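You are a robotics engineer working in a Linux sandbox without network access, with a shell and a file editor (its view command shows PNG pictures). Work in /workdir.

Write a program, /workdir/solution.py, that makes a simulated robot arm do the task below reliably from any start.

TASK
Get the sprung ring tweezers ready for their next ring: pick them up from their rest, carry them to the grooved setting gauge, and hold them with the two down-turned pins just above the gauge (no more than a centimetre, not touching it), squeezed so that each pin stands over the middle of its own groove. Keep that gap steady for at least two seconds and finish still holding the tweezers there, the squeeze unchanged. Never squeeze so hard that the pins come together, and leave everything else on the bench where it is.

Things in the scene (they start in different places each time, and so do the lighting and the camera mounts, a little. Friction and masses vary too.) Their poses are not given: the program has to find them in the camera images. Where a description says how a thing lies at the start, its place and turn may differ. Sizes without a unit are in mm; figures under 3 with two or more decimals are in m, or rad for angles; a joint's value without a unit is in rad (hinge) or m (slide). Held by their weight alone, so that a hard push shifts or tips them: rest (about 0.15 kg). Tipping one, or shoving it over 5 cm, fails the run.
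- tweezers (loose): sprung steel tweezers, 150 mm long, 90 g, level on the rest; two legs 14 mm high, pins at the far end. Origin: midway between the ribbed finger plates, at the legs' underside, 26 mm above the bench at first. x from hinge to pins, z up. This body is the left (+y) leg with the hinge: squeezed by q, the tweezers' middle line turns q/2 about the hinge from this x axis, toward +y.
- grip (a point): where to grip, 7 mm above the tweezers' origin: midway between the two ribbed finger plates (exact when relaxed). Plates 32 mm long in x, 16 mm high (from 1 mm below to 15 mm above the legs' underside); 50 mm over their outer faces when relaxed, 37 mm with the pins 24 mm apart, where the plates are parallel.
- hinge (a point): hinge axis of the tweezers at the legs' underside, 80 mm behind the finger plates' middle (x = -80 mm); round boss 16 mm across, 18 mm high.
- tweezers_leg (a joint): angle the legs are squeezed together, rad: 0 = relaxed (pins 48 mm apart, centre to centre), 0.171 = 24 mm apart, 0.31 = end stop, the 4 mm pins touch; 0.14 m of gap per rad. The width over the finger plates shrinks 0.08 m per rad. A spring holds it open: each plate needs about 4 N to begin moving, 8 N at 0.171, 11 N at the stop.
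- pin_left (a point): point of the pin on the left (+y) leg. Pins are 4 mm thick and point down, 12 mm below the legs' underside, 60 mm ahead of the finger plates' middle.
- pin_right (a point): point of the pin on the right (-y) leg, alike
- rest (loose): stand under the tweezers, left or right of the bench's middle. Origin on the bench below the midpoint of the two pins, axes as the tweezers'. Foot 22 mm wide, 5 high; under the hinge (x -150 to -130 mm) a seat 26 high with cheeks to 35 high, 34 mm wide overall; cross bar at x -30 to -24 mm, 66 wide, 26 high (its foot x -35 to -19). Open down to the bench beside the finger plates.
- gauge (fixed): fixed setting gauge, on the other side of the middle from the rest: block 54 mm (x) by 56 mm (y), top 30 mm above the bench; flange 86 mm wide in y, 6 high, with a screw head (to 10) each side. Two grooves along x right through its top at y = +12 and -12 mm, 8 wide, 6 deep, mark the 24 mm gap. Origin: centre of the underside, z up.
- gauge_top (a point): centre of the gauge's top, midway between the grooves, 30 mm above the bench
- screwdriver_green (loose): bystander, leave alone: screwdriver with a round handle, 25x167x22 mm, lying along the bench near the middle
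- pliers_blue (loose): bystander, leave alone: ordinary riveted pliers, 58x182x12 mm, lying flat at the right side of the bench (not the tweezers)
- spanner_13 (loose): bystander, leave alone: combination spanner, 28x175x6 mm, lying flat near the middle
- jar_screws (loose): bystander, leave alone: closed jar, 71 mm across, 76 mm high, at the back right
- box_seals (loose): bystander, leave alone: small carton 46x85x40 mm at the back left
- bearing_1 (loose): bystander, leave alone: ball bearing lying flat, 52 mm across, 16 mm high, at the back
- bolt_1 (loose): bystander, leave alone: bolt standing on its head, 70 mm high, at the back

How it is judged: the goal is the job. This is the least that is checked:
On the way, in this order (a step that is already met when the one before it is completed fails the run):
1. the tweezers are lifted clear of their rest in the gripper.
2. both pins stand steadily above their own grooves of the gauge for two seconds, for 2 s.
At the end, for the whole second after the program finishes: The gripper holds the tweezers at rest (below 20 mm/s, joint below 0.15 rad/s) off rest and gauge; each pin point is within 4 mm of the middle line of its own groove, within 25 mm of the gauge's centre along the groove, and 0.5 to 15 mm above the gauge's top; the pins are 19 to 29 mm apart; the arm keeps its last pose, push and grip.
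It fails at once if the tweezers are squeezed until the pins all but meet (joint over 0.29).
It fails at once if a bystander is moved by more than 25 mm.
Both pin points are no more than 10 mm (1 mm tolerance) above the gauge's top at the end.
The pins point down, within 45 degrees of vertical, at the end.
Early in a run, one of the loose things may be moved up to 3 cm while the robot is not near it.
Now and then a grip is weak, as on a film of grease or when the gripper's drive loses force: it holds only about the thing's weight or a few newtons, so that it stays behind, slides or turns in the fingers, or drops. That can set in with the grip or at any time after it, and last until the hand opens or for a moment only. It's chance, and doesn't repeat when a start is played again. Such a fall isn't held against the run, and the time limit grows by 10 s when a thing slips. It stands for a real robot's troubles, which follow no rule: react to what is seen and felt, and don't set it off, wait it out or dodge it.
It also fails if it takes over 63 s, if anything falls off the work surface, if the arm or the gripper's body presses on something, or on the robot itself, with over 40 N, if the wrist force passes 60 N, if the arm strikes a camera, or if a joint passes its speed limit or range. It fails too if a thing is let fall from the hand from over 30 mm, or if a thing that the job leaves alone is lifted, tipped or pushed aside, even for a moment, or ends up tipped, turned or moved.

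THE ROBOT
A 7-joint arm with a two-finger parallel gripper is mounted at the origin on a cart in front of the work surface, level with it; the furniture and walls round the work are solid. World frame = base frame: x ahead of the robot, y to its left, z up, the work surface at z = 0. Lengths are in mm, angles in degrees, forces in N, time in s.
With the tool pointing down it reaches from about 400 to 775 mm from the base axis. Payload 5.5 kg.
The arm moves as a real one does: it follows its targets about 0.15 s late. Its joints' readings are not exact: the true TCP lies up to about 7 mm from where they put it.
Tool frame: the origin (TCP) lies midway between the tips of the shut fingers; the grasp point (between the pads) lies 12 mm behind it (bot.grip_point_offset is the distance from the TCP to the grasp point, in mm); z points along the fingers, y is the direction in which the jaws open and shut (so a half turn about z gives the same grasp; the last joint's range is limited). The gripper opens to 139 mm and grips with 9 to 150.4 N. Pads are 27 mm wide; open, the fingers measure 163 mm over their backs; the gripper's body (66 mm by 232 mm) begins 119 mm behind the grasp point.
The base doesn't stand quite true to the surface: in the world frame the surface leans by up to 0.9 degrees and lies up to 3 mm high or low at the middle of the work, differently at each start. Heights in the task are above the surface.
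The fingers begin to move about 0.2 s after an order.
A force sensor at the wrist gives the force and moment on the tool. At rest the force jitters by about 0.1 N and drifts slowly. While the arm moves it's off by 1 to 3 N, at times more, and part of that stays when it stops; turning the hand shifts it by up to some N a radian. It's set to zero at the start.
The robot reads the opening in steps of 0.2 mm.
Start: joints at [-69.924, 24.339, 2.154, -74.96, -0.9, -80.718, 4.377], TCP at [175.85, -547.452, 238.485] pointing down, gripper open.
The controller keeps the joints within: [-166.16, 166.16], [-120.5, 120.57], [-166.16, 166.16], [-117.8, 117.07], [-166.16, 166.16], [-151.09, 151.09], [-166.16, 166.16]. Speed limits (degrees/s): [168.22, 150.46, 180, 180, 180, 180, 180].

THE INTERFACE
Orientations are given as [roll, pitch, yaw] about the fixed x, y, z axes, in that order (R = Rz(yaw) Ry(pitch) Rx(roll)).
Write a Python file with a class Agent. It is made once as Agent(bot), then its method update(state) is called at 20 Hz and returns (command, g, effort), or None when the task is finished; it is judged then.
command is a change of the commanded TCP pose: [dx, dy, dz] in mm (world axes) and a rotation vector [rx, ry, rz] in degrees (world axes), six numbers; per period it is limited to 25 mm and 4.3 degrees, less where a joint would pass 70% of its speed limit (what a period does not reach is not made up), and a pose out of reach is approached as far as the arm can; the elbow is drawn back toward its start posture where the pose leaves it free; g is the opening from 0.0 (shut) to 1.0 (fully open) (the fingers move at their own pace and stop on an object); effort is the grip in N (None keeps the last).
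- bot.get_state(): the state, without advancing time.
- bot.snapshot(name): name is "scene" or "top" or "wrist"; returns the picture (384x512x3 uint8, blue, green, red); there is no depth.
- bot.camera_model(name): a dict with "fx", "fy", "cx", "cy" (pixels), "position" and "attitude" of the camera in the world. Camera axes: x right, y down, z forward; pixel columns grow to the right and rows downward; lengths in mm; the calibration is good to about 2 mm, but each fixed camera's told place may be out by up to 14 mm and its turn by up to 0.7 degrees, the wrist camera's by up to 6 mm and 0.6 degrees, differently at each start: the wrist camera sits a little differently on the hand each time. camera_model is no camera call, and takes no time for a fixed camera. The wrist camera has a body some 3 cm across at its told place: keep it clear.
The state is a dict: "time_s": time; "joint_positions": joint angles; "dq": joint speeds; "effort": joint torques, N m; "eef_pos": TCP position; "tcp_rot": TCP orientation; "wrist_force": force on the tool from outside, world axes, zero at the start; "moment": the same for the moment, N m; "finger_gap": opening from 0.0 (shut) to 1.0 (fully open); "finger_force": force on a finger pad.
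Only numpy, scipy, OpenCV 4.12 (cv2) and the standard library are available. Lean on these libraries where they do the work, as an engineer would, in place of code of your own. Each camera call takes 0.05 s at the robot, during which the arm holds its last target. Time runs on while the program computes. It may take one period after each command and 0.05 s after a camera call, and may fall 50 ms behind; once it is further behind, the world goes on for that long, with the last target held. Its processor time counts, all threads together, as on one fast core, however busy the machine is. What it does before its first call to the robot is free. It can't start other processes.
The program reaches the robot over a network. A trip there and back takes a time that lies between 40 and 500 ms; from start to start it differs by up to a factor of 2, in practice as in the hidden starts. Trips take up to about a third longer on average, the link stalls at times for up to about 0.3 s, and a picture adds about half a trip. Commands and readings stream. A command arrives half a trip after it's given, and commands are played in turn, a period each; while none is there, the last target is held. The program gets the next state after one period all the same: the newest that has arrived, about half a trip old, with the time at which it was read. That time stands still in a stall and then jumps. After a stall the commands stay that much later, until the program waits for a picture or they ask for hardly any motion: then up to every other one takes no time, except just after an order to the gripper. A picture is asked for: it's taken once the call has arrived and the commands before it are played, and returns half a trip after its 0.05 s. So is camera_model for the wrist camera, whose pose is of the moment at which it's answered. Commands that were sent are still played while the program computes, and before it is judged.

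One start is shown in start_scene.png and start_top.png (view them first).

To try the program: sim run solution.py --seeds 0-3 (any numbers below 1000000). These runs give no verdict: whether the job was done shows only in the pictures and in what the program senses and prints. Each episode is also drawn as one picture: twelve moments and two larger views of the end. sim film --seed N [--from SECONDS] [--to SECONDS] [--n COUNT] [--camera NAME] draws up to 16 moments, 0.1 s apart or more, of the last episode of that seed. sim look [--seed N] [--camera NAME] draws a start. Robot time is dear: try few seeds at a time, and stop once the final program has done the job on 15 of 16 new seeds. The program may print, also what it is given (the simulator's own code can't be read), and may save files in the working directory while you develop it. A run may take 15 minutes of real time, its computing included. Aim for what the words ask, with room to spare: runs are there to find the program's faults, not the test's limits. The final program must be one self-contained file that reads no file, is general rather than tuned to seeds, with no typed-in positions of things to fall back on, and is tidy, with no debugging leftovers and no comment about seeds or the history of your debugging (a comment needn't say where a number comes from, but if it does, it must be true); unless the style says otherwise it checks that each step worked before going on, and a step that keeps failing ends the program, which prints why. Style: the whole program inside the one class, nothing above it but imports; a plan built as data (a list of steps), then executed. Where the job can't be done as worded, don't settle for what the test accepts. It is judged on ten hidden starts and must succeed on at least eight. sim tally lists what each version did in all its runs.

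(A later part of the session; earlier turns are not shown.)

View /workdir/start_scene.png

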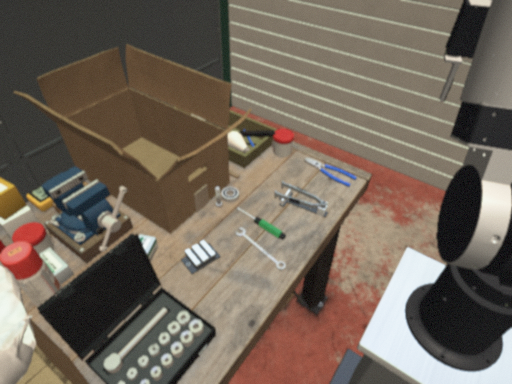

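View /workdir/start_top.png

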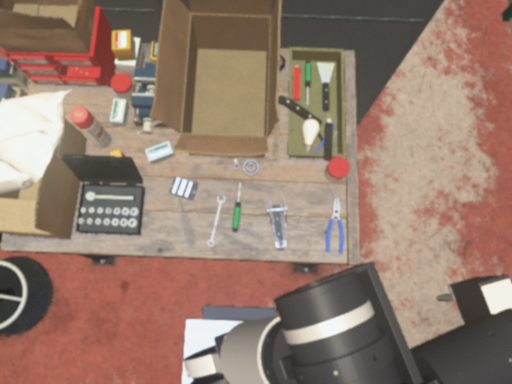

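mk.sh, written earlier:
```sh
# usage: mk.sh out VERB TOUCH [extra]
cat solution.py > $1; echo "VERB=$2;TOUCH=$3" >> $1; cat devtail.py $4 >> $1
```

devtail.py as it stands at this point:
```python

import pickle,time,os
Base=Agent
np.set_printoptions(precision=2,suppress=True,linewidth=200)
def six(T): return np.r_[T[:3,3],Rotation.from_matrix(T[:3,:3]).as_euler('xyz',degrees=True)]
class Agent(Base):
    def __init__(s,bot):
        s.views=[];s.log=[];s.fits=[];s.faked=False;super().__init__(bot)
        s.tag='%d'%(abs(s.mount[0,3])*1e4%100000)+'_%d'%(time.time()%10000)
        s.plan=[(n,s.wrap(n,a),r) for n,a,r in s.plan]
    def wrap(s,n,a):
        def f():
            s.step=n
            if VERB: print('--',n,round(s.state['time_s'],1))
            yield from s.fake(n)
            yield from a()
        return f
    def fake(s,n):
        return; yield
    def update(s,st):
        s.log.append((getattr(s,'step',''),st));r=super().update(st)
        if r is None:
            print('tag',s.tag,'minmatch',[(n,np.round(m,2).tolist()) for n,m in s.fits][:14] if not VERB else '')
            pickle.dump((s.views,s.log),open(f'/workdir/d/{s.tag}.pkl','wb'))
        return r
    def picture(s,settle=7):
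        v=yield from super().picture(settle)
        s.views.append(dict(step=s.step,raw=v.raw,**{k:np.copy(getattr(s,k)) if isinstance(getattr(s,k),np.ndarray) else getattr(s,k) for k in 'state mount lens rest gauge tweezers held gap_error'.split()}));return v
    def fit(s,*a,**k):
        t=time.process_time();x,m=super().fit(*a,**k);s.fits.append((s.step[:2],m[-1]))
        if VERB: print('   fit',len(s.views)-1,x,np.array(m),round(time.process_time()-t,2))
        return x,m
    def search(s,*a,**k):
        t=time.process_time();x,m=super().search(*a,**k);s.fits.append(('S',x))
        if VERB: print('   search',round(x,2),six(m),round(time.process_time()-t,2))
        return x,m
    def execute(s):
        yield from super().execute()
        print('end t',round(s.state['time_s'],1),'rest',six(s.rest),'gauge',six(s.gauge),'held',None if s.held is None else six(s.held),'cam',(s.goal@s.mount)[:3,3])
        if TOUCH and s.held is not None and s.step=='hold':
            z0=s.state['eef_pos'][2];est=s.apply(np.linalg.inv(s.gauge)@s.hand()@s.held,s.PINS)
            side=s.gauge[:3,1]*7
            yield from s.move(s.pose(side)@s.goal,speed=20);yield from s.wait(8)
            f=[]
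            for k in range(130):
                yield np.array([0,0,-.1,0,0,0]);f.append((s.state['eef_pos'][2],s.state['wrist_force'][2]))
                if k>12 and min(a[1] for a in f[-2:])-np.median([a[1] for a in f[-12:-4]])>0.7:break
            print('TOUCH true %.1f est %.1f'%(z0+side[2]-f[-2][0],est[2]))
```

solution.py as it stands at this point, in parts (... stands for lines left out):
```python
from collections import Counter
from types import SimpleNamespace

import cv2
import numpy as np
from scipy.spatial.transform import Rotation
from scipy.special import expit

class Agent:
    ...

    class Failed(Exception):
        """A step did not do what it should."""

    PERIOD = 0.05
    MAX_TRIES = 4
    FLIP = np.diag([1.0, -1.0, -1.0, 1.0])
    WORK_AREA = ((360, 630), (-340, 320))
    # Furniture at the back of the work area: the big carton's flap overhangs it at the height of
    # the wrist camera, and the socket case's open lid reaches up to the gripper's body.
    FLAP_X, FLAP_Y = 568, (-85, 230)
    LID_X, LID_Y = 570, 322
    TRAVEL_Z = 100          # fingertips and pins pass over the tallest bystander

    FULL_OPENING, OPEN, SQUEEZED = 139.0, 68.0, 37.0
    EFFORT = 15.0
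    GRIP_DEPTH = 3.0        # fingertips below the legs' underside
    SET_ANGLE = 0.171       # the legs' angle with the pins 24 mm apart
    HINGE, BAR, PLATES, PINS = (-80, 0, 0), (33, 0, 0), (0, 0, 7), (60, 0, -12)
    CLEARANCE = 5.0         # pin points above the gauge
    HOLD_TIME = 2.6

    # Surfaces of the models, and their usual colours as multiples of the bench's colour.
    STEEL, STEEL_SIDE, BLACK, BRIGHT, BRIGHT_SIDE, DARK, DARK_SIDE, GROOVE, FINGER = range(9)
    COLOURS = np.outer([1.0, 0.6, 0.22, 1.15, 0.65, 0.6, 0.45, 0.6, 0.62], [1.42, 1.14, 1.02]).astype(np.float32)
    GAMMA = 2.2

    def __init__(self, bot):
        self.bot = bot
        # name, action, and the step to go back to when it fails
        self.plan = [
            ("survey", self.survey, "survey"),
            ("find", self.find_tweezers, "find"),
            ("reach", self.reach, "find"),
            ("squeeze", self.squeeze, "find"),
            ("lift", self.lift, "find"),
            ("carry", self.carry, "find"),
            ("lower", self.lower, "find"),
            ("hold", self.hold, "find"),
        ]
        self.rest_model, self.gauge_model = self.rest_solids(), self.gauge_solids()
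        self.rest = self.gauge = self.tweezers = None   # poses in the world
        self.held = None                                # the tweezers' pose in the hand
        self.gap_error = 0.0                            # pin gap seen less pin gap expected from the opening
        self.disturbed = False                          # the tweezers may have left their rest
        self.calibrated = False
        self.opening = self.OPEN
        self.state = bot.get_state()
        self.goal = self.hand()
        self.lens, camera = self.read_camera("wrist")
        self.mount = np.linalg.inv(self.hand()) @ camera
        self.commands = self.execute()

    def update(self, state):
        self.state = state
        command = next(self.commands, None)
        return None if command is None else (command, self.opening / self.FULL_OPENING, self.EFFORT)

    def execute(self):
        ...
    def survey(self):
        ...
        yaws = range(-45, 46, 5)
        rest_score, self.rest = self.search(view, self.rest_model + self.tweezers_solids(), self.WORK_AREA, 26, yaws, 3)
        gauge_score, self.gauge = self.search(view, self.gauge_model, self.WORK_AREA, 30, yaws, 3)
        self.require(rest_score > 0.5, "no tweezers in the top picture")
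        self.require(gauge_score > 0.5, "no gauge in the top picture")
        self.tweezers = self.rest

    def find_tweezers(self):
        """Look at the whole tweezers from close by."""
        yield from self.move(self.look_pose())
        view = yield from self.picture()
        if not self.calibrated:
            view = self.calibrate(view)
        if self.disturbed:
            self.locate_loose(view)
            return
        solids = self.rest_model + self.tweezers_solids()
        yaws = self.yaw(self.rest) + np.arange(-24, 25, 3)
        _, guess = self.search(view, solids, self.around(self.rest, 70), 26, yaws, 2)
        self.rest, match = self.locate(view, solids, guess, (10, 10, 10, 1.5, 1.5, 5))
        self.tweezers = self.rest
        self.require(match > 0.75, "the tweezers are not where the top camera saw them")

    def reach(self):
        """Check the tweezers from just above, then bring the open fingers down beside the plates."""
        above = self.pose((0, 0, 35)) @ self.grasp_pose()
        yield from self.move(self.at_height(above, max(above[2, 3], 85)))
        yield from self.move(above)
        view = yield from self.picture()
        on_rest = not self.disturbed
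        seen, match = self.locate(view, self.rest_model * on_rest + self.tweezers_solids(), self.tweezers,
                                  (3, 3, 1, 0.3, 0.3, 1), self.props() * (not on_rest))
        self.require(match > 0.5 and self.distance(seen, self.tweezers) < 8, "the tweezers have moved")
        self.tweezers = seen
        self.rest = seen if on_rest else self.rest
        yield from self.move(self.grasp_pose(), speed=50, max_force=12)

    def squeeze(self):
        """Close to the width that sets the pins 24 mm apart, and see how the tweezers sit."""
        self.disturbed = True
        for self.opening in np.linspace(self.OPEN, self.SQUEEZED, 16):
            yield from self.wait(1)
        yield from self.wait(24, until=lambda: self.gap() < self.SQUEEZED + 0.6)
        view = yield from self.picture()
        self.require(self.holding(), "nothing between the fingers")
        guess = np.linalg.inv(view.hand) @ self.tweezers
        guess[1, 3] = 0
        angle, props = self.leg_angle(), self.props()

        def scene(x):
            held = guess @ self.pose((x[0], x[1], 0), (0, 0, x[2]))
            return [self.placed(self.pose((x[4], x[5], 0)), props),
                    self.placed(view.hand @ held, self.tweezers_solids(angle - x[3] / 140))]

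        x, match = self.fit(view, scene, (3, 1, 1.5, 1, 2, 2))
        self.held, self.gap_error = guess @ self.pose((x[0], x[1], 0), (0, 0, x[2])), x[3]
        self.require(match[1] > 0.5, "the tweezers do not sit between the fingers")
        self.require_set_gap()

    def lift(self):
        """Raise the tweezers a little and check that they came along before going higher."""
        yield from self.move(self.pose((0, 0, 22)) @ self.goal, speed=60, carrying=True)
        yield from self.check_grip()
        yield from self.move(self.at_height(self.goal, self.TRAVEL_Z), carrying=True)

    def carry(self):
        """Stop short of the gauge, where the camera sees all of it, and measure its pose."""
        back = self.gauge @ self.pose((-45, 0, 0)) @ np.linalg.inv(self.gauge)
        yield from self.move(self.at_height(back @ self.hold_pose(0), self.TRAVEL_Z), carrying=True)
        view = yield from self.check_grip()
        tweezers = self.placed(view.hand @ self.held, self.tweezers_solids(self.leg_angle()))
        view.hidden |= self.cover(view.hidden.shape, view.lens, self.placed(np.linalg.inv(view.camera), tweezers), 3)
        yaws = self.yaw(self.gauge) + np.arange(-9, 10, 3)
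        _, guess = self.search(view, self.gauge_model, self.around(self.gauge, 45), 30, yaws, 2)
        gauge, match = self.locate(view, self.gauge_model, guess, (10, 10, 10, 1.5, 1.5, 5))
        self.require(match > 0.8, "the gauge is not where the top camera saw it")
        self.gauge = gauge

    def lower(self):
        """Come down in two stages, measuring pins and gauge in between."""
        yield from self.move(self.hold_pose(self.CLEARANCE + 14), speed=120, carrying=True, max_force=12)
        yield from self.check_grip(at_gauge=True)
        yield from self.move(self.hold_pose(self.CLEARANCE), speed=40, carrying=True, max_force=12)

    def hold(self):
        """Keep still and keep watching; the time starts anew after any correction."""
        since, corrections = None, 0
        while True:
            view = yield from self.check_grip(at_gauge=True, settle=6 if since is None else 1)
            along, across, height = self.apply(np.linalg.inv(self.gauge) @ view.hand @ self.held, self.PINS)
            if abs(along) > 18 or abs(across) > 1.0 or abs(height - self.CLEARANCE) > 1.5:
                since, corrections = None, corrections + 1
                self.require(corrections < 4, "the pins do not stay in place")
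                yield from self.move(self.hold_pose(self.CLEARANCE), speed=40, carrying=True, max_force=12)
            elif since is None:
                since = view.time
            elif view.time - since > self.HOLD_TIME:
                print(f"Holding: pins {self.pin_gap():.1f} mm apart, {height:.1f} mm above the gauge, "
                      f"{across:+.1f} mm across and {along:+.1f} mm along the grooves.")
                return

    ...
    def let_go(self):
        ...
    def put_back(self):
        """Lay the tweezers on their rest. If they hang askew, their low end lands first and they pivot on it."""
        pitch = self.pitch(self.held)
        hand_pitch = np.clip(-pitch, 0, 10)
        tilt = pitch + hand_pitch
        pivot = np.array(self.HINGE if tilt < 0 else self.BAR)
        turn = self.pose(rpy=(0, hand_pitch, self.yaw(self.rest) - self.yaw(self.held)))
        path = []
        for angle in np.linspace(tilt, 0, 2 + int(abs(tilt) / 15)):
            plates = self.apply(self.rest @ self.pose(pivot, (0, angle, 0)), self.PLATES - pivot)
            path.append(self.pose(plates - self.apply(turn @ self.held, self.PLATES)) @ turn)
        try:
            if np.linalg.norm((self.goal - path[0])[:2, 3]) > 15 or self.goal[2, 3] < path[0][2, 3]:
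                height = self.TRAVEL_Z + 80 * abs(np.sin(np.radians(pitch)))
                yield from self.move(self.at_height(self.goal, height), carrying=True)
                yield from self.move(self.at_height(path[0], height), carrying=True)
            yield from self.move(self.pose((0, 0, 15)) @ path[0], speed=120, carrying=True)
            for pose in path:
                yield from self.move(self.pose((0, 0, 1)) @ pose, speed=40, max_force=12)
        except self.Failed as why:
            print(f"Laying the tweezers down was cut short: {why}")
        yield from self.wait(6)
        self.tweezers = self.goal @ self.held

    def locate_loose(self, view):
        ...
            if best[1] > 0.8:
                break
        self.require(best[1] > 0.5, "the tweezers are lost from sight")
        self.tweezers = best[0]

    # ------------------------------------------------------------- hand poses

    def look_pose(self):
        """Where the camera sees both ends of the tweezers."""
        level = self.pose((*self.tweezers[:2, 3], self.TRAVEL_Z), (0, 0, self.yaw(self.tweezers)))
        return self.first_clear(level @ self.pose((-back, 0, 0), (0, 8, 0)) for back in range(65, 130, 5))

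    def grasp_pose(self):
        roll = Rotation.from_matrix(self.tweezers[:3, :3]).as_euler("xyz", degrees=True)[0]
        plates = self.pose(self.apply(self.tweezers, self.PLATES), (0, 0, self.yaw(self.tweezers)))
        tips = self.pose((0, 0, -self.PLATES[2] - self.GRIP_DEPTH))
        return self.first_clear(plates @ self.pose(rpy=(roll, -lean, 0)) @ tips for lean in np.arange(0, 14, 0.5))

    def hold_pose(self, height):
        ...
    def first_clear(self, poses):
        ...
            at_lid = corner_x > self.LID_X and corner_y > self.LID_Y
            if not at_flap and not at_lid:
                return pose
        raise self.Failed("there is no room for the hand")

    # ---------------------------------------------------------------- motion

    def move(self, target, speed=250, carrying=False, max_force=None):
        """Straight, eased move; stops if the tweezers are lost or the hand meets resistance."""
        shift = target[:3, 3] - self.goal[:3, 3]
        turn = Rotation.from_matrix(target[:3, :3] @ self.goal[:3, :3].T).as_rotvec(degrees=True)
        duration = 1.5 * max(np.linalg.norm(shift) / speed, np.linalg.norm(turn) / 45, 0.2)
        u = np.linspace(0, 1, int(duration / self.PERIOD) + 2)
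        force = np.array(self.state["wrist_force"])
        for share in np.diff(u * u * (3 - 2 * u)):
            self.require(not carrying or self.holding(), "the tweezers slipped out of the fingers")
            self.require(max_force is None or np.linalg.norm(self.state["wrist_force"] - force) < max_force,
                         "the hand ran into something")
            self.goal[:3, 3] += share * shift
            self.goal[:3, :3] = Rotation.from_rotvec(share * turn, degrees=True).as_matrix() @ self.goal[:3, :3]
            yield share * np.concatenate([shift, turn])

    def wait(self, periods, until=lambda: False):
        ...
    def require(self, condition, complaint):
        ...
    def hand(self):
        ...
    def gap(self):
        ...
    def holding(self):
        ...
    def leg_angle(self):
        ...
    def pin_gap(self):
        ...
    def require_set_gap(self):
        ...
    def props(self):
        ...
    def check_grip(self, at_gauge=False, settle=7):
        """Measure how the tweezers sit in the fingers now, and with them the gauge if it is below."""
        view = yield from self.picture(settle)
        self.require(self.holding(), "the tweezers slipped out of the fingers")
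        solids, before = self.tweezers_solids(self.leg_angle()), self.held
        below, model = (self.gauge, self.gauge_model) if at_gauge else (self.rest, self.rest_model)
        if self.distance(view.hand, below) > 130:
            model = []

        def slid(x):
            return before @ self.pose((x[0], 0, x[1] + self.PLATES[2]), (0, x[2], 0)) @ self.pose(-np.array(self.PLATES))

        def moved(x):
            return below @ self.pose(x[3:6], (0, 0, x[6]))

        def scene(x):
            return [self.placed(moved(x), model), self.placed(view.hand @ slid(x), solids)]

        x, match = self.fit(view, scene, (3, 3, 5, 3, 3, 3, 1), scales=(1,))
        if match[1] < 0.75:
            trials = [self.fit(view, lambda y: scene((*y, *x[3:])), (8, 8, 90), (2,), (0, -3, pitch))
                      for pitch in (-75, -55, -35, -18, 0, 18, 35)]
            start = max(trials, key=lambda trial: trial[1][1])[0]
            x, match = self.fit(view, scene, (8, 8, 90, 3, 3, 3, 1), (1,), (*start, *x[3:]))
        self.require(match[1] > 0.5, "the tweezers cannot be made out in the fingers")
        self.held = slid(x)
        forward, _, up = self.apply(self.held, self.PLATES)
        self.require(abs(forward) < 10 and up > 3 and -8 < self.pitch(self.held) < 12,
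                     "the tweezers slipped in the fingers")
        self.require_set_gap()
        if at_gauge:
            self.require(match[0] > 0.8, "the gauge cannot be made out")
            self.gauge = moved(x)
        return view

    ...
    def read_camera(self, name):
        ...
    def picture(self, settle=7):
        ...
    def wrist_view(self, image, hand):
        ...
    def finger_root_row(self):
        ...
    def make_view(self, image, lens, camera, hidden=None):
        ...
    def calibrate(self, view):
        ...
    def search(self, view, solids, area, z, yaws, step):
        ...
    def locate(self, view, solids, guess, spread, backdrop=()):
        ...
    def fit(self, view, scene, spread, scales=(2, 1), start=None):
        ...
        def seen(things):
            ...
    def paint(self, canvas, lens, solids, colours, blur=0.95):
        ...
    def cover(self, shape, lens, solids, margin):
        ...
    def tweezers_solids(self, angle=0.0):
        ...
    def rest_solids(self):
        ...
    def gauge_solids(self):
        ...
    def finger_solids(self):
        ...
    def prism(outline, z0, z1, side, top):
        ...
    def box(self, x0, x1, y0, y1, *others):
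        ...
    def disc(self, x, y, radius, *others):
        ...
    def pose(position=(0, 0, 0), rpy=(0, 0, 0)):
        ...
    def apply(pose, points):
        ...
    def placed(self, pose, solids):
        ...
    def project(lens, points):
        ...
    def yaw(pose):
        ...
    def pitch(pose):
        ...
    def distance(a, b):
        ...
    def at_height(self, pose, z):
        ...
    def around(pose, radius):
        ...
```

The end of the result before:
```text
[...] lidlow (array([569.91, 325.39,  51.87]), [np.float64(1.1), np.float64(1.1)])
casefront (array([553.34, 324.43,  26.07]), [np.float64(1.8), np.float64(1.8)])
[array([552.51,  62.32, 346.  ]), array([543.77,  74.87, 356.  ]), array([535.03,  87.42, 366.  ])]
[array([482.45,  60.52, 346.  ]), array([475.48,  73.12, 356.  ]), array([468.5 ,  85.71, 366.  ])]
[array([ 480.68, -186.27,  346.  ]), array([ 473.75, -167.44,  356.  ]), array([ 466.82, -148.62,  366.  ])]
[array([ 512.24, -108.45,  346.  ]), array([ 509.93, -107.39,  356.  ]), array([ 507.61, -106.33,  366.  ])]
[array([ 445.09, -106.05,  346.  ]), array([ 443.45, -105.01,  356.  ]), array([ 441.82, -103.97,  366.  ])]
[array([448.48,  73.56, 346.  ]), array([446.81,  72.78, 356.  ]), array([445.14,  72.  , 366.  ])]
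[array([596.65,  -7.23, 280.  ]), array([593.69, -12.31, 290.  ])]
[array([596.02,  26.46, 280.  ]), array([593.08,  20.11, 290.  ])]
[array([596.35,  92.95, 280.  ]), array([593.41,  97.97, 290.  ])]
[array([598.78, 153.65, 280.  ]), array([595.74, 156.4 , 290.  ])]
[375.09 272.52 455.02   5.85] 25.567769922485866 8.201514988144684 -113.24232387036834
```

```bash
cd /workdir; python3 - <<'E'
s=open('solution.py').read()
a=s.index("    # Furniture at the back");b=s.index("    FULL_OPENING")
s=s[:a]+'''    # Limits set by the furniture at the back of the work area, with a margin: the big carton's flap
    # overhangs it at the height of the wrist camera, and the socket case's open lid stands at its left.
    FLAP_X, FLAP_Y = 583, (-75, 205)
    LID_X, LID_Y = 572, 314
    CAMERA_RADIUS = 15
    TRAVEL_Z = 105          # fingertips and pins pass over the tallest bystander

'''+s[b:]
s=s.replace("    HOLD_TIME = 2.6\n","    NOSE_DOWN = 3.0         # pitch of the tweezers at the gauge, which keeps the fingers off low bystanders\n    HOLD_TIME = 2.6\n")
s=s.replace('''            ("find", self.find_tweezers''','''            ("swing in", self.swing_in, "swing in"),
            ("find", self.find_tweezers''')
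s=s.replace('''    def find_tweezers(self):
        """Look at the whole tweezers from close by."""
        yield from self.move(self.look_pose())
''','''    def swing_in(self):
        """Come round to the near end of the work area; a straight line would pass too close to the base."""
        yield from self.move(self.in_lane(self.pose((440, -280, 150), (0, 8, self.yaw(self.rest)))), speed=350)

    def find_tweezers(self):
        """Look at the whole tweezers from close by."""
        x, y, _ = self.tweezers[:3, 3]
        yield from self.travel(self.pose((x - 65, y, self.TRAVEL_Z), (0, 8, self.yaw(self.tweezers))))
''')
s=s.replace('''        yield from self.move(self.at_height(above, max(above[2, 3], 85)))
''','''        yield from self.move(self.at_height(above, self.TRAVEL_Z))
''')
s=s.replace('''        yield from self.check_grip()
        yield from self.move(self.at_height(self.goal, self.TRAVEL_Z), carrying=True)
''','''        yield from self.check_grip()
''')
s=s.replace('''        back = self.gauge @ self.pose((-45, 0, 0)) @ np.linalg.inv(self.gauge)
        yield from self.move(self.at_height(back @ self.hold_pose(0), self.TRAVEL_Z), carrying=True)
''','''        yield from self.travel(self.stand_off(), carrying=True)
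''')
s=s.replace('''        yield from self.move(self.hold_pose(self.CLEARANCE + 14)''','''        yield from self.travel(self.stand_off(), carrying=True)
        yield from self.move(self.hold_pose(self.CLEARANCE + 14)''')
s=s.replace("abs(along) > 18","abs(along) > 19")
a=s.index("    def look_pose");b=s.index("    def move(self")
s=s[:a]+'''    def grasp_pose(self):
        """Fingers astride the plates, the hand leaning back as far as will be needed at the gauge."""
        def gripping(tweezers, lean):
            return tweezers @ self.pose(self.PLATES, (0, -lean, 0)) @ self.pose((0, 0, -self.PLATES[2] - self.GRIP_DEPTH))

        at_gauge = self.gauge @ self.pose(rpy=(0, self.NOSE_DOWN, 0)) @ self.pose(-np.array(self.PINS))
        wanted = next((lean for lean in range(14) if self.is_clear(gripping(at_gauge, lean))), 14)
        leans = sorted(range(-12, 23), key=lambda lean: abs(lean - wanted))
        return self.first_clear(gripping(self.tweezers, lean) for lean in leans)

    def hold_pose(self, height):
        """Pins at this height over the grooves, centred and square unless that leaves the hand no room."""
        hand = self.pose(-np.array(self.PINS)) @ np.linalg.inv(self.held)
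        options = sorted(product((0, 5, 10, 15), np.arange(-9, 14, 1.5), (0, -6, 6, -12, 12)),
                         key=lambda o: o[0] / 10 + (o[1] / 3) ** 2 + abs(o[2]) / 8)
        return self.first_clear(self.gauge @ self.pose((-back, 0, height), (0, self.NOSE_DOWN + pitch, turn)) @ hand
                                for back, pitch, turn in options)

    def stand_off(self):
        """Above and behind the gauge. It is placed roughly at first, so the hand's final turn is left open."""
        hand = self.pose(-np.array(self.PINS)) @ np.linalg.inv(self.held)
        return self.at_height(self.pose((-40, 0, 0)) @ self.gauge @ self.pose(rpy=(0, self.NOSE_DOWN, 0)) @ hand,
                              self.TRAVEL_Z)

    def in_lane(self, pose):
        """The nearest pose, moved along x, from which the hand can pass along the whole bench."""
        to_flap = self.pose((0, np.mean(self.FLAP_Y) - pose[1, 3], 0))
        shifts = sorted(range(-200, 200, 4), key=abs)
        return np.linalg.inv(to_flap) @ self.first_clear(self.pose((dx, 0, 0)) @ to_flap @ pose for dx in shifts)

    def first_clear(self, poses):
        pose = next(filter(self.is_clear, poses), None)
        self.require(pose is not None, "there is no room for the hand")
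        return pose

    def is_clear(self, hand):
        """Whether the arm can reach this pose and come down to it without meeting the furniture."""
        body_top = self.apply(hand, [(33, y, 245) for y in np.linspace(-116, 116, 13)])
        body_corner = self.apply(hand, (33, 116, 131))
        camera = (hand @ self.mount)[:3, 3] + self.CAMERA_RADIUS * np.array([(1, -1, 0), (1, 1, 0)])
        x, y, _ = np.vstack([body_top, camera]).T
        at_flap = np.any((x > self.FLAP_X) & (y > self.FLAP_Y[0]) & (y < self.FLAP_Y[1]))
        at_lid = body_corner[0] > self.LID_X and body_corner[1] > self.LID_Y
        wrist = self.apply(hand, (0, 0, 350))
        cramped = np.hypot(*wrist[:2]) < 442 - 0.35 * hand[2, 3]
        return not (at_flap or at_lid or cramped)

    # ---------------------------------------------------------------- motion

    def travel(self, target, carrying=False):
        """Up, into the lane that passes the furniture, and along it to the point nearest the target."""
        raised = self.at_height(self.goal, max(self.goal[2, 3], target[2, 3]))
        for pose in (raised, self.in_lane(raised), self.in_lane(target)):
            if not np.allclose(pose[:3, 3], self.goal[:3, 3], atol=2) or not np.allclose(pose[:3, :3], self.goal[:3, :3], atol=0.02):
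                yield from self.move(pose, carrying=carrying)

'''+s[b:]
s=s.replace('''                yield from self.move(self.at_height(self.goal, height), carrying=True)
''','''                yield from self.travel(self.at_height(path[0], height), carrying=True)
''').replace("height = self.TRAVEL_Z + 80 * abs(np.sin(np.radians(pitch)))","height = self.TRAVEL_Z + 80 * max(-np.sin(np.radians(pitch)), 0)")
s=s.replace("hand_pitch = np.clip(-pitch, 0, 10)","hand_pitch = np.clip(-pitch, self.pitch(self.grasped_at), self.pitch(self.grasped_at) + 3)")
s=s.replace("-8 < self.pitch(self.held) < 12","abs(self.pitch(self.held) - self.grasp_pitch) < 10")
s=s.replace("hand_pitch = np.clip(-pitch, self.pitch(self.grasped_at), self.pitch(self.grasped_at) + 3)","hand_pitch = self.pitch(np.linalg.inv(self.pose(rpy=(0, 0, self.yaw(self.rest)))) @ self.grasp_pose(self.rest))")
s=s.replace("def grasp_pose(self):","def grasp_pose(self, tweezers):").replace("def gripping(tweezers, lean):\n            return tweezers @","def gripping(pose, lean):\n            return pose @").replace("gripping(self.tweezers, lean)","gripping(tweezers, lean)").replace("self.grasp_pose()","self.grasp_pose(self.tweezers)")
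s=s.replace("hand_pitch = self.pitch(np.linalg.inv(self.pose(rpy=(0, 0, self.yaw(self.rest)))) @ self.grasp_pose(self.rest))","hand_pitch = self.pitch(self.grasp_pose(self.rest))")
s=s.replace('''        self.require(match[1] > 0.5, "the tweezers do not sit''','''        self.grasp_pitch = self.pitch(self.held)
        self.require(match[1] > 0.5, "the tweezers do not sit''')
s=s.replace("        self.gap_error = 0.0 ","        self.grasp_pitch = 0.0                          # their pitch in the hand when first gripped\n        self.gap_error = 0.0 ")
s=s.replace("from types","from itertools import product\nfrom types")
s=s.replace('''        """Above and behind the gauge. It is placed roughly at first, so the hand's final turn is left open."""
        hand = self.pose(-np.array(self.PINS)) @ np.linalg.inv(self.held)
        return self.at_height(self.pose((-40, 0, 0)) @ self.gauge @ self.pose(rpy=(0, self.NOSE_DOWN, 0)) @ hand,
                              self.TRAVEL_Z)
''','''        """Above and straight behind the holding pose, so that the way down cuts no corner of the furniture."""
        return self.at_height(self.pose((-35, 0, 0)) @ self.hold_pose(self.CLEARANCE), self.TRAVEL_Z)
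''')
s=s.replace("(360, 630)","(380, 660)")
open('solution.py','w').write(s)
s=open('devtail.py').read()
s=s.replace("[(n,np.round(m,2).tolist()) for n,m in s.fits][:14]","' '.join('%s%.2f'%a for a in s.fits[:13])").replace("'cam',(s.goal@s.mount)[:3,3])","'hand',six(s.goal),'J4',round(min(l[1]['joint_positions'][3] for l in s.log),1))")
open('devtail.py','w').write(s)
E
cat > t11.py <<'E'
import numpy as np,collections
from solution import Agent
a=Agent.__new__(Agent);a.mount=a.pose((71,-21,241));rng=np.random.default_rng(0)
bad=0;P=[]
for i in range(600):
    sd=rng.choice([-1,1])
    a.rest=a.tweezers=a.pose((rng.uniform(440,545),sd*rng.uniform(50,270),22),(0,0,rng.uniform(-27,27)))
    a.gauge=a.pose((rng.uniform(485,630),-sd*rng.uniform(20,260),25),(0,0,rng.uniform(-27,27)))
    try:
        g=a.grasp_pose(a.rest);a.held=np.linalg.inv(g)@a.rest;h=a.hold_pose(5);a.in_lane(a.stand_off());a.in_lane(a.at_height(g,105))
        T=np.linalg.inv(a.gauge)@h@a.held;P.append((a.pitch(a.held),a.pitch(T),a.yaw(T),a.apply(T,a.PINS)[0],a.apply(h,[(-14,0,0),(14,0,0)])[:,2].min()+5))
    except a.Failed: bad+=1;print(a.rest[:2,3].round(),round(a.yaw(a.rest)),a.gauge[:2,3].round(),round(a.yaw(a.gauge)))
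print(bad);print(np.percentile(P,[0,2,10,50,90,100],axis=0).round(1))
E
python3 t11.py; sh mk.sh dev.py 0 1; sim run dev.py --seeds 14,13,30,26
```

```text
[ 441. -114.] -5 [626.  37.] 15
[450. -92.] 26 [624.  21.] -23
[454. -59.] -3 [630. 180.] 6
[541. 247.] -25 [552. -66.] -11
[443. 104.] 24 [617. -51.] -24
5
[[ -3.   -6.  -12.  -15.   34.9]
 [ -0.   -1.7  -6.  -15.   39. ]
 [  0.    1.5  -0.   -5.   42.8]
 [  2.    3.   -0.   -0.   46.4]
 [ 12.    3.    0.    0.   46.9]
 [ 20.    7.5  12.    0.   51.1]]
seed 14: ran (23.92 s, 1.02 s of it while the program computed)
  peaks (forces smoothed over 0.04 s; joint_speed as a share of its limit): {'wrist_N': 6.39, 'joint_speed': 0.25}
  printed:
    Holding: pins 23.8 mm apart, 6.1 mm above the gauge, -0.0 mm across and +0.1 mm along the grooves.
    end t 19.5 rest [529.93 -58.6   21.52   0.29   0.04  16.81] gauge [598.76 250.67  22.74  -0.18   0.31  10.22] held [-3.89 -0.04  3.42  0.02  9.91 -0.  ] hand [544.6  240.96  40.86  -0.2   -6.67  10.21] J4 -110.4
    TOUCH true 3.9 est 6.1
    tag 82304_9017 minmatch S0.81 S0.88 fi0.94 S0.75 fi0.98 re0.99 sq0.98 li0.98 ca0.95 S0.88 ca0.99 lo0.98 ho0.98
seed 13: ran (23.86 s, 0.79 s of it while the program computed)
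  peaks (forces smoothed over 0.04 s; joint_speed as a share of its limit): {'wrist_N': 3.65, 'joint_speed': 0.24}
  printed:
    Holding: pins 23.9 mm apart, 5.1 mm above the gauge, -0.0 mm across and +0.1 mm along the grooves.
    end t 18.4 rest [459.8  -99.62  23.72   0.06   0.81 -10.77] gauge [571.94 189.21  27.18  -0.46   0.68 -22.64] held [-3.29  0.03  2.47 -0.01  5.94 -0.14] hand [520.62 210.94  44.37  -0.46  -3.69 -22.46] J4 -115.2
    TOUCH true 5.6 est 5.1
    tag 82214_9016 minmatch S0.79 S0.89 fi0.99 S0.77 fi0.98 re0.99 sq0.99 li0.99 ca0.98 S0.86 ca1.00 lo0.98 ho0.98
seed 30: ran (24.89 s, 0.92 s of it while the program computed)
  peaks (forces smoothed over 0.04 s; joint_speed as a share of its limit): {'wrist_N': 3.83, 'joint_speed': 0.21}
  printed:
    Holding: pins 23.6 mm apart, 5.9 mm above the gauge, +0.2 mm across and +0.6 mm along the grooves.
    end t 19.9 rest [495.96  99.24  20.73   0.31  -0.27   4.54] gauge [ 595.31 -169.02   26.46    0.64   -0.41  -17.55] held [-3.2  -0.29  2.91  0.03  4.39  0.18] hand [ 540.63 -157.55   42.26    0.58   -3.4   -11.73] J4 -110.8
    TOUCH true 4.6 est 5.9
    tag 82276_9016 minmatch S0.80 S0.88 fi0.98 S0.78 fi0.98 re0.99 sq0.99 li0.99 ca0.99 S0.89 ca0.99 lo0.98 ho0.99
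seed 26: ran (26.35 s, 1.23 s of it while the program computed)
  peaks (forces smoothed over 0.04 s; joint_speed as a share of its limit): {'wrist_N': 3.48, 'joint_speed': 0.28}
  printed:
    Holding: pins 23.8 mm apart, 5.6 mm above the gauge, +0.1 mm across and +0.2 mm along the grooves.
    end t 20.4 rest [529.27 169.75  18.26   0.08   1.2    9.78] gauge [ 611.93 -103.02   22.72    0.43    0.92  -15.18] held [-3.88 -0.01  3.16  0.01 11.36 -0.  ] hand [558.25 -94.32  41.5    0.52  -7.3   -9.24] J4 -108.5
    TOUCH true 6.6 est 5.6
    tag 82497_9016 minmatch S0.78 S0.89 fi0.98 S0.79 fi0.98 re0.99 sq0.98 li0.98 ca0.91 S0.88 ca1.00 lo0.97 ho0.97
seed 13 drawn, picture: /workdir/pics/film_19_13.png
seed 14 drawn, picture: /workdir/pics/film_19_14.png
seed 26 drawn, picture: /workdir/pics/film_19_26.png
seed 30 drawn, picture: /workdir/pics/film_19_30.png
4 run
```

```bash
cd /workdir; sed -i 's/np.arange(-9, 14, 1.5)/np.arange(-12, 14, 1.5)/' solution.py
cat > fake.py <<'E'
Dev=Agent
class Agent(Dev):
    def update(s,st):
        r=super().update(st)
        if r is None: return r
        step,delay,gap,n=FAKE
        if s.step==step and not hasattr(s,'k'): s.k=0
        if hasattr(s,'k'):
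            s.k+=1
            if s.opening>60 and s.k>delay and s.step!='squeeze': s.k=10**6
            if delay<s.k<=delay+n: r=(r[0],gap/139,r[2])
        return r
E
f(){ sh mk.sh dev.py 1 1; echo "FAKE=$2" >> dev.py; cat fake.py >> dev.py; sim run dev.py --seeds $1 | grep -v "^ *fit [0-9]* \[[-0. 1-9]*\] \[0.9. 0.9.\]"; }
f 40 "('carry',32,66,12)"; f 41 "('lower',22,66,12)"; f 42 "('hold',10,50,1000)"
```

```text
seed 40: ran (36.23 s, 1.97 s of it while the program computed)
  peaks (forces smoothed over 0.04 s; joint_speed as a share of its limit): {'wrist_N': 51.4, 'joint_speed': 0.23}
  printed:
    -- survey 0.1
       search 0.82 [ 500. -112.   26.    0.    0.  -20.] 0.17
       search 0.9 [560. 155.  30.   0.   0.  -5.] 0.16
    -- swing in 0.1
    -- find 2.2
       fit 0 [-2.17  3.81 -2.89] [0.99] 0.1
       search 0.61 [518. -94.  26.   0.   0. -20.] 0.14
       fit 0 [ 0.62 -1.27 -2.64 -0.38  1.74  0.45] [0.   0.98] 0.31
    -- reach 3.8
       fit 1 [ 1.01 -1.23  0.91 -0.07 -0.23  0.  ] [0.   0.99] 0.23
    -- squeeze 6.7
    -- lift 8.5
    -- carry 9.7
    12.7 s: step 'carry' failed: the tweezers slipped out of the fingers
    -- find 14.5
       search 0.59 [481.98 103.77   3.     0.     0.   -33.  ] 0.23
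       search 0.59 [483.98 103.77  15.     0.     0.   -33.  ] 0.23
       search 0.53 [485.98 103.77  27.     0.     0.   -37.  ] 0.3
    -- reach 15.5
       fit 7 [ 1.67 -1.1   0.67 -1.03 -0.05 -0.  ] [0.83 0.94] 0.54
    -- squeeze 19.5
    -- lift 21.3
       fit 9 [-0.07 -0.62  0.19  0.    0.    0.    0.  ] [0.   0.93] 0.15
    -- carry 22.5
       fit 10 [-0.05  0.31  0.2   0.    0.    0.    0.  ] [0.   0.98] 0.05
       search 0.89 [575. 172.  30.   0.   0.  -8.] 0.04
       fit 10 [ 0.32  1.23 -6.16 -0.33  1.22  1.15] [0.   0.99] 0.16
    -- lower 24.6
    -- hold 26.9
    Holding: pins 23.9 mm apart, 6.0 mm above the gauge, -0.3 mm across and -14.9 mm along the grooves.
    end t 30.2 rest [518.71 -96.91  24.26  -0.45   1.51 -19.54] gauge [576.05 172.52  24.46  -0.33   1.22  -6.92] held [-4.19 -0.03  1.25  0.05  4.75 -0.51] hand [506.48 181.04  43.84  -0.39  -1.95  -6.36] J4 -110.5
    TOUCH true 6.7 est 6.0
    tag 82247_9138 minmatch 
seed 40 drawn, picture: /workdir/pics/film_20_40.png
1 run
seed 41: stopped at 34.25 s: the force at the wrist passed 60 N (34.25 s, 3.89 s of it while the program computed)
  peaks (forces smoothed over 0.04 s; joint_speed as a share of its limit): {'wrist_N': 62.22, 'joint_speed': 0.28}
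  printed:
    -- survey 0.0
       search 0.79 [518. 158.  26.   0.   0.  15.] 0.29
       search 0.9 [ 569. -169.   30.    0.    0.    5.] 0.28
    -- swing in 0.1
    -- find 3.3
       fit 0 [ 1.17 -0.76  5.3 ] [0.99] 0.12
       search 0.8 [526. 156.  26.   0.   0.  15.] 0.14
       fit 0 [-0.79 -0.38 -4.7  -1.01  1.31  0.29] [0.   0.98] 0.31
    -- reach 6.6
       fit 1 [ 1.05 -0.22  0.86  0.05 -0.18 -0.12] [0.   0.99] 0.29
    -- squeeze 9.3
    -- lift 11.1
    -- carry 12.3
       fit 4 [-0.01  0.06 -0.25  0.    0.    0.    0.  ] [0.   0.98] 0.08
       search 0.9 [ 578. -170.   30.    0.    0.    5.] 0.06
       fit 4 [ 0.72  0.64 -0.74 -0.77  0.78 -0.11] [0. 1.] 0.15
    -- lower 15.4
       fit 5 [  2.29 -12.28  -9.14   0.58  -0.23   1.68  -0.05] [0.98 0.72] 0.64
       fit 5 [ -6.53 -10.69 -71.87] [ 0.95 -0.18] 0.3
       fit 5 [ -1.63 -24.38 -52.27] [0.94 0.  ] 0.31
       fit 5 [ -1.56 -17.79 -20.19] [0.96 0.44] 0.33
       fit 5 [  1.31 -13.03 -10.63] [0.98 0.7 ] 0.32
       fit 5 [  2.14 -12.38  -9.75] [0.98 0.73] 0.3
       fit 5 [  1.11 -12.36  -8.26] [0.98 0.71] 0.37
       fit 5 [-0.01 -2.44 34.46] [ 0.92 -0.09] 0.1
       fit 5 [  2.59 -13.29 -10.6    0.58  -0.23   1.67  -0.05] [0.98 0.72] 0.44
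    17.1 s: step 'lower' failed: the tweezers slipped in the fingers
    Laying the tweezers down was cut short: the tweezers slipped out of the fingers
    -- find 20.0
       search 0.46 [ 527.02 -149.78    3.      0.      0.     20.9 ] 0.39
       search 0.43 [ 517.02 -149.78   15.      0.      0.     32.9 ] 0.4
       search 0.41 [ 519.02 -149.78   27.      0.      0.     32.9 ] 0.41
       fit 7 [ -0.92  -2.18 -12.27 -21.14   3.76   2.71] [0.   0.67] 0.85
       fit 7 [ -3.01   9.15 -38.46  11.92  -2.62  -0.87] [ 0.   -0.32] 0.74
       fit 7 [ -3.21   9.44 -38.76  12.05  -1.67  -0.25] [ 0.   -0.21] 0.91
    -- reach 21.3
       fit 8 [-3.94  0.96 -7.09 -0.02  0.09 -1.66] [ 0.   -0.19] 0.64
    24.3 s: step 'reach' failed: the tweezers have moved
    -- find 25.7
       search 0.57 [ 524.93 -152.15    3.      0.      0.     21.06] 0.36
       search 0.49 [ 528.93 -150.15   15.      0.      0.     21.06] 0.4
       search 0.42 [ 528.93 -150.15   27.      0.      0.     17.06] 0.41
       fit 10 [ 1.79 -0.22  2.47  2.85 -2.61  0.38] [0.   0.58] 0.69
       fit 10 [-1.83 -0.63 -8.17  2.94 -2.54  0.5 ] [0.   0.59] 0.71
       fit 10 [ -1.5   -0.83 -19.     1.55  -2.76   3.98] [0.   0.59] 0.78
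    -- reach 27.0
       fit 11 [-0.54 -0.33 -9.11  1.19  0.68  1.36] [0.   0.66] 0.57
    29.1 s: step 'reach' failed: the tweezers have moved
    -- find 30.3
       search 0.56 [ 523.74 -153.38    3.      0.      0.     21.12] 0.37
       search 0.48 [ 525.74 -153.38   15.      0.      0.     17.12] 0.37
       search 0.42 [ 519.74 -151.38   27.      0.      0.     29.12] 0.4
       fit 13 [ 1.99 -0.29  0.45  3.62 -1.68  0.06] [0.   0.58] 0.58
       fit 13 [  0.41   0.23 -11.18   2.07  -0.8    3.72] [0.   0.59] 0.73
       fit 13 [  0.15  -0.81 -16.08   7.59  -5.25  -3.21] [0.   0.17] 0.76
    -- reach 31.6
       fit 14 [ 0.94  0.87 -4.73 -0.05  0.44  1.18] [0.   0.57] 0.6
    34.2 s: step 'reach' failed: the hand ran into something
seed 41 drawn, picture: /workdir/pics/film_21_41.png
1 run
seed 42: ran (49.19 s, 3.55 s of it while the program computed)
  peaks (forces smoothed over 0.04 s; joint_speed as a share of its limit): {'wrist_N': 3.78, 'joint_speed': 0.17}
  printed:
    -- survey 0.0
       search 0.76 [500. 143.  26.   0.   0. -15.] 0.33
       search 0.91 [ 566. -115.   30.    0.    0.  -20.] 0.28
    -- swing in 0.1
    -- find 2.3
       fit 0 [-1.15  1.81  0.76] [0.99] 0.13
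       search 0.7 [490. 153.  26.   0.   0. -12.] 0.26
       fit 0 [-0.43 -0.02  0.6   0.11  0.69 -0.42] [0.   0.97] 0.42
    -- reach 5.5
       fit 1 [ 0.53 -0.47  0.19 -0.03 -0.22 -0.11] [0.   0.99] 0.22
    -- squeeze 8.1
    -- lift 10.2
    -- carry 11.4
       fit 4 [-0.01  0.05 -0.02  0.    0.    0.    0.  ] [0.   0.97] 0.08
       search 0.86 [ 559. -104.   30.    0.    0.  -20.] 0.06
       fit 4 [-2.3   0.52 -2.16  0.29  0.33  0.34] [0.   0.99] 0.32
    -- lower 13.9
    -- hold 16.2
       fit 12 [ 0.66 -8.77  1.55  0.09 -0.02  0.46  0.03] [0.97 0.71] 0.75
       fit 12 [ -3.89  -7.56 -74.84] [ 0.93 -0.44] 0.35
       fit 12 [ -0.51 -15.64 -56.61] [ 0.91 -0.31] 0.38
       fit 12 [ -0.39 -12.06 -34.77] [ 0.88 -0.35] 0.34
       fit 12 [-0.14 -9.73 -3.02] [0.96 0.66] 0.31
       fit 12 [ 0.87 -8.82  1.76] [0.97 0.73] 0.24
       fit 12 [-0.16 -6.26  6.68] [0.96 0.69] 0.33
       fit 12 [ 2.73  7.86 34.99] [0.94 0.51] 0.31
       fit 12 [ 1.19 -8.1   4.53  0.09 -0.02  0.39  0.03] [0.97 0.73] 0.65
    18.4 s: step 'hold' failed: the tweezers slipped in the fingers
    -- find 25.6
       search 0.35 [486.99 134.71   3.     0.     0.    19.47] 0.44
       search 0.45 [484.99 156.71  15.     0.     0.   -12.53] 0.41
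       search 0.52 [486.99 154.71  27.     0.     0.   -12.53] 0.4
       fit 14 [ 1.44  0.79 -0.28 -0.27 -0.06  0.22] [0.84 0.95] 0.42
    -- reach 26.7
    -- squeeze 29.5
    -- lift 31.4
    -- carry 32.6
       fit 18 [ 0.03 -0.1  -0.13  0.    0.    0.    0.  ] [0.   0.97] 0.08
       search 0.91 [ 555.77 -101.99   30.      0.      0.    -19.72] 0.06
       fit 18 [ 1.4  -0.1  -2.06  0.07  0.04 -0.  ] [0.   0.99] 0.24
    -- lower 35.1
    -- hold 37.1
    Holding: pins 24.2 mm apart, 5.6 mm above the gauge, -0.3 mm across and +0.2 mm along the grooves.
    end t 42.9 rest [489.99 152.49  26.78   0.07   0.47 -12.53] gauge [ 556.72 -102.85   28.06    0.07    0.04  -19.6 ] held [-2.57 -0.13  3.61 -0.01  3.67 -0.2 ] hand [503.34 -83.65  44.49   0.08  -0.58 -19.37] J4 -106.1
    TOUCH true 7.3 est 5.6
    tag 82242_9375 minmatch 
seed 42 drawn, picture: /workdir/pics/film_22_42.png
1 run
```

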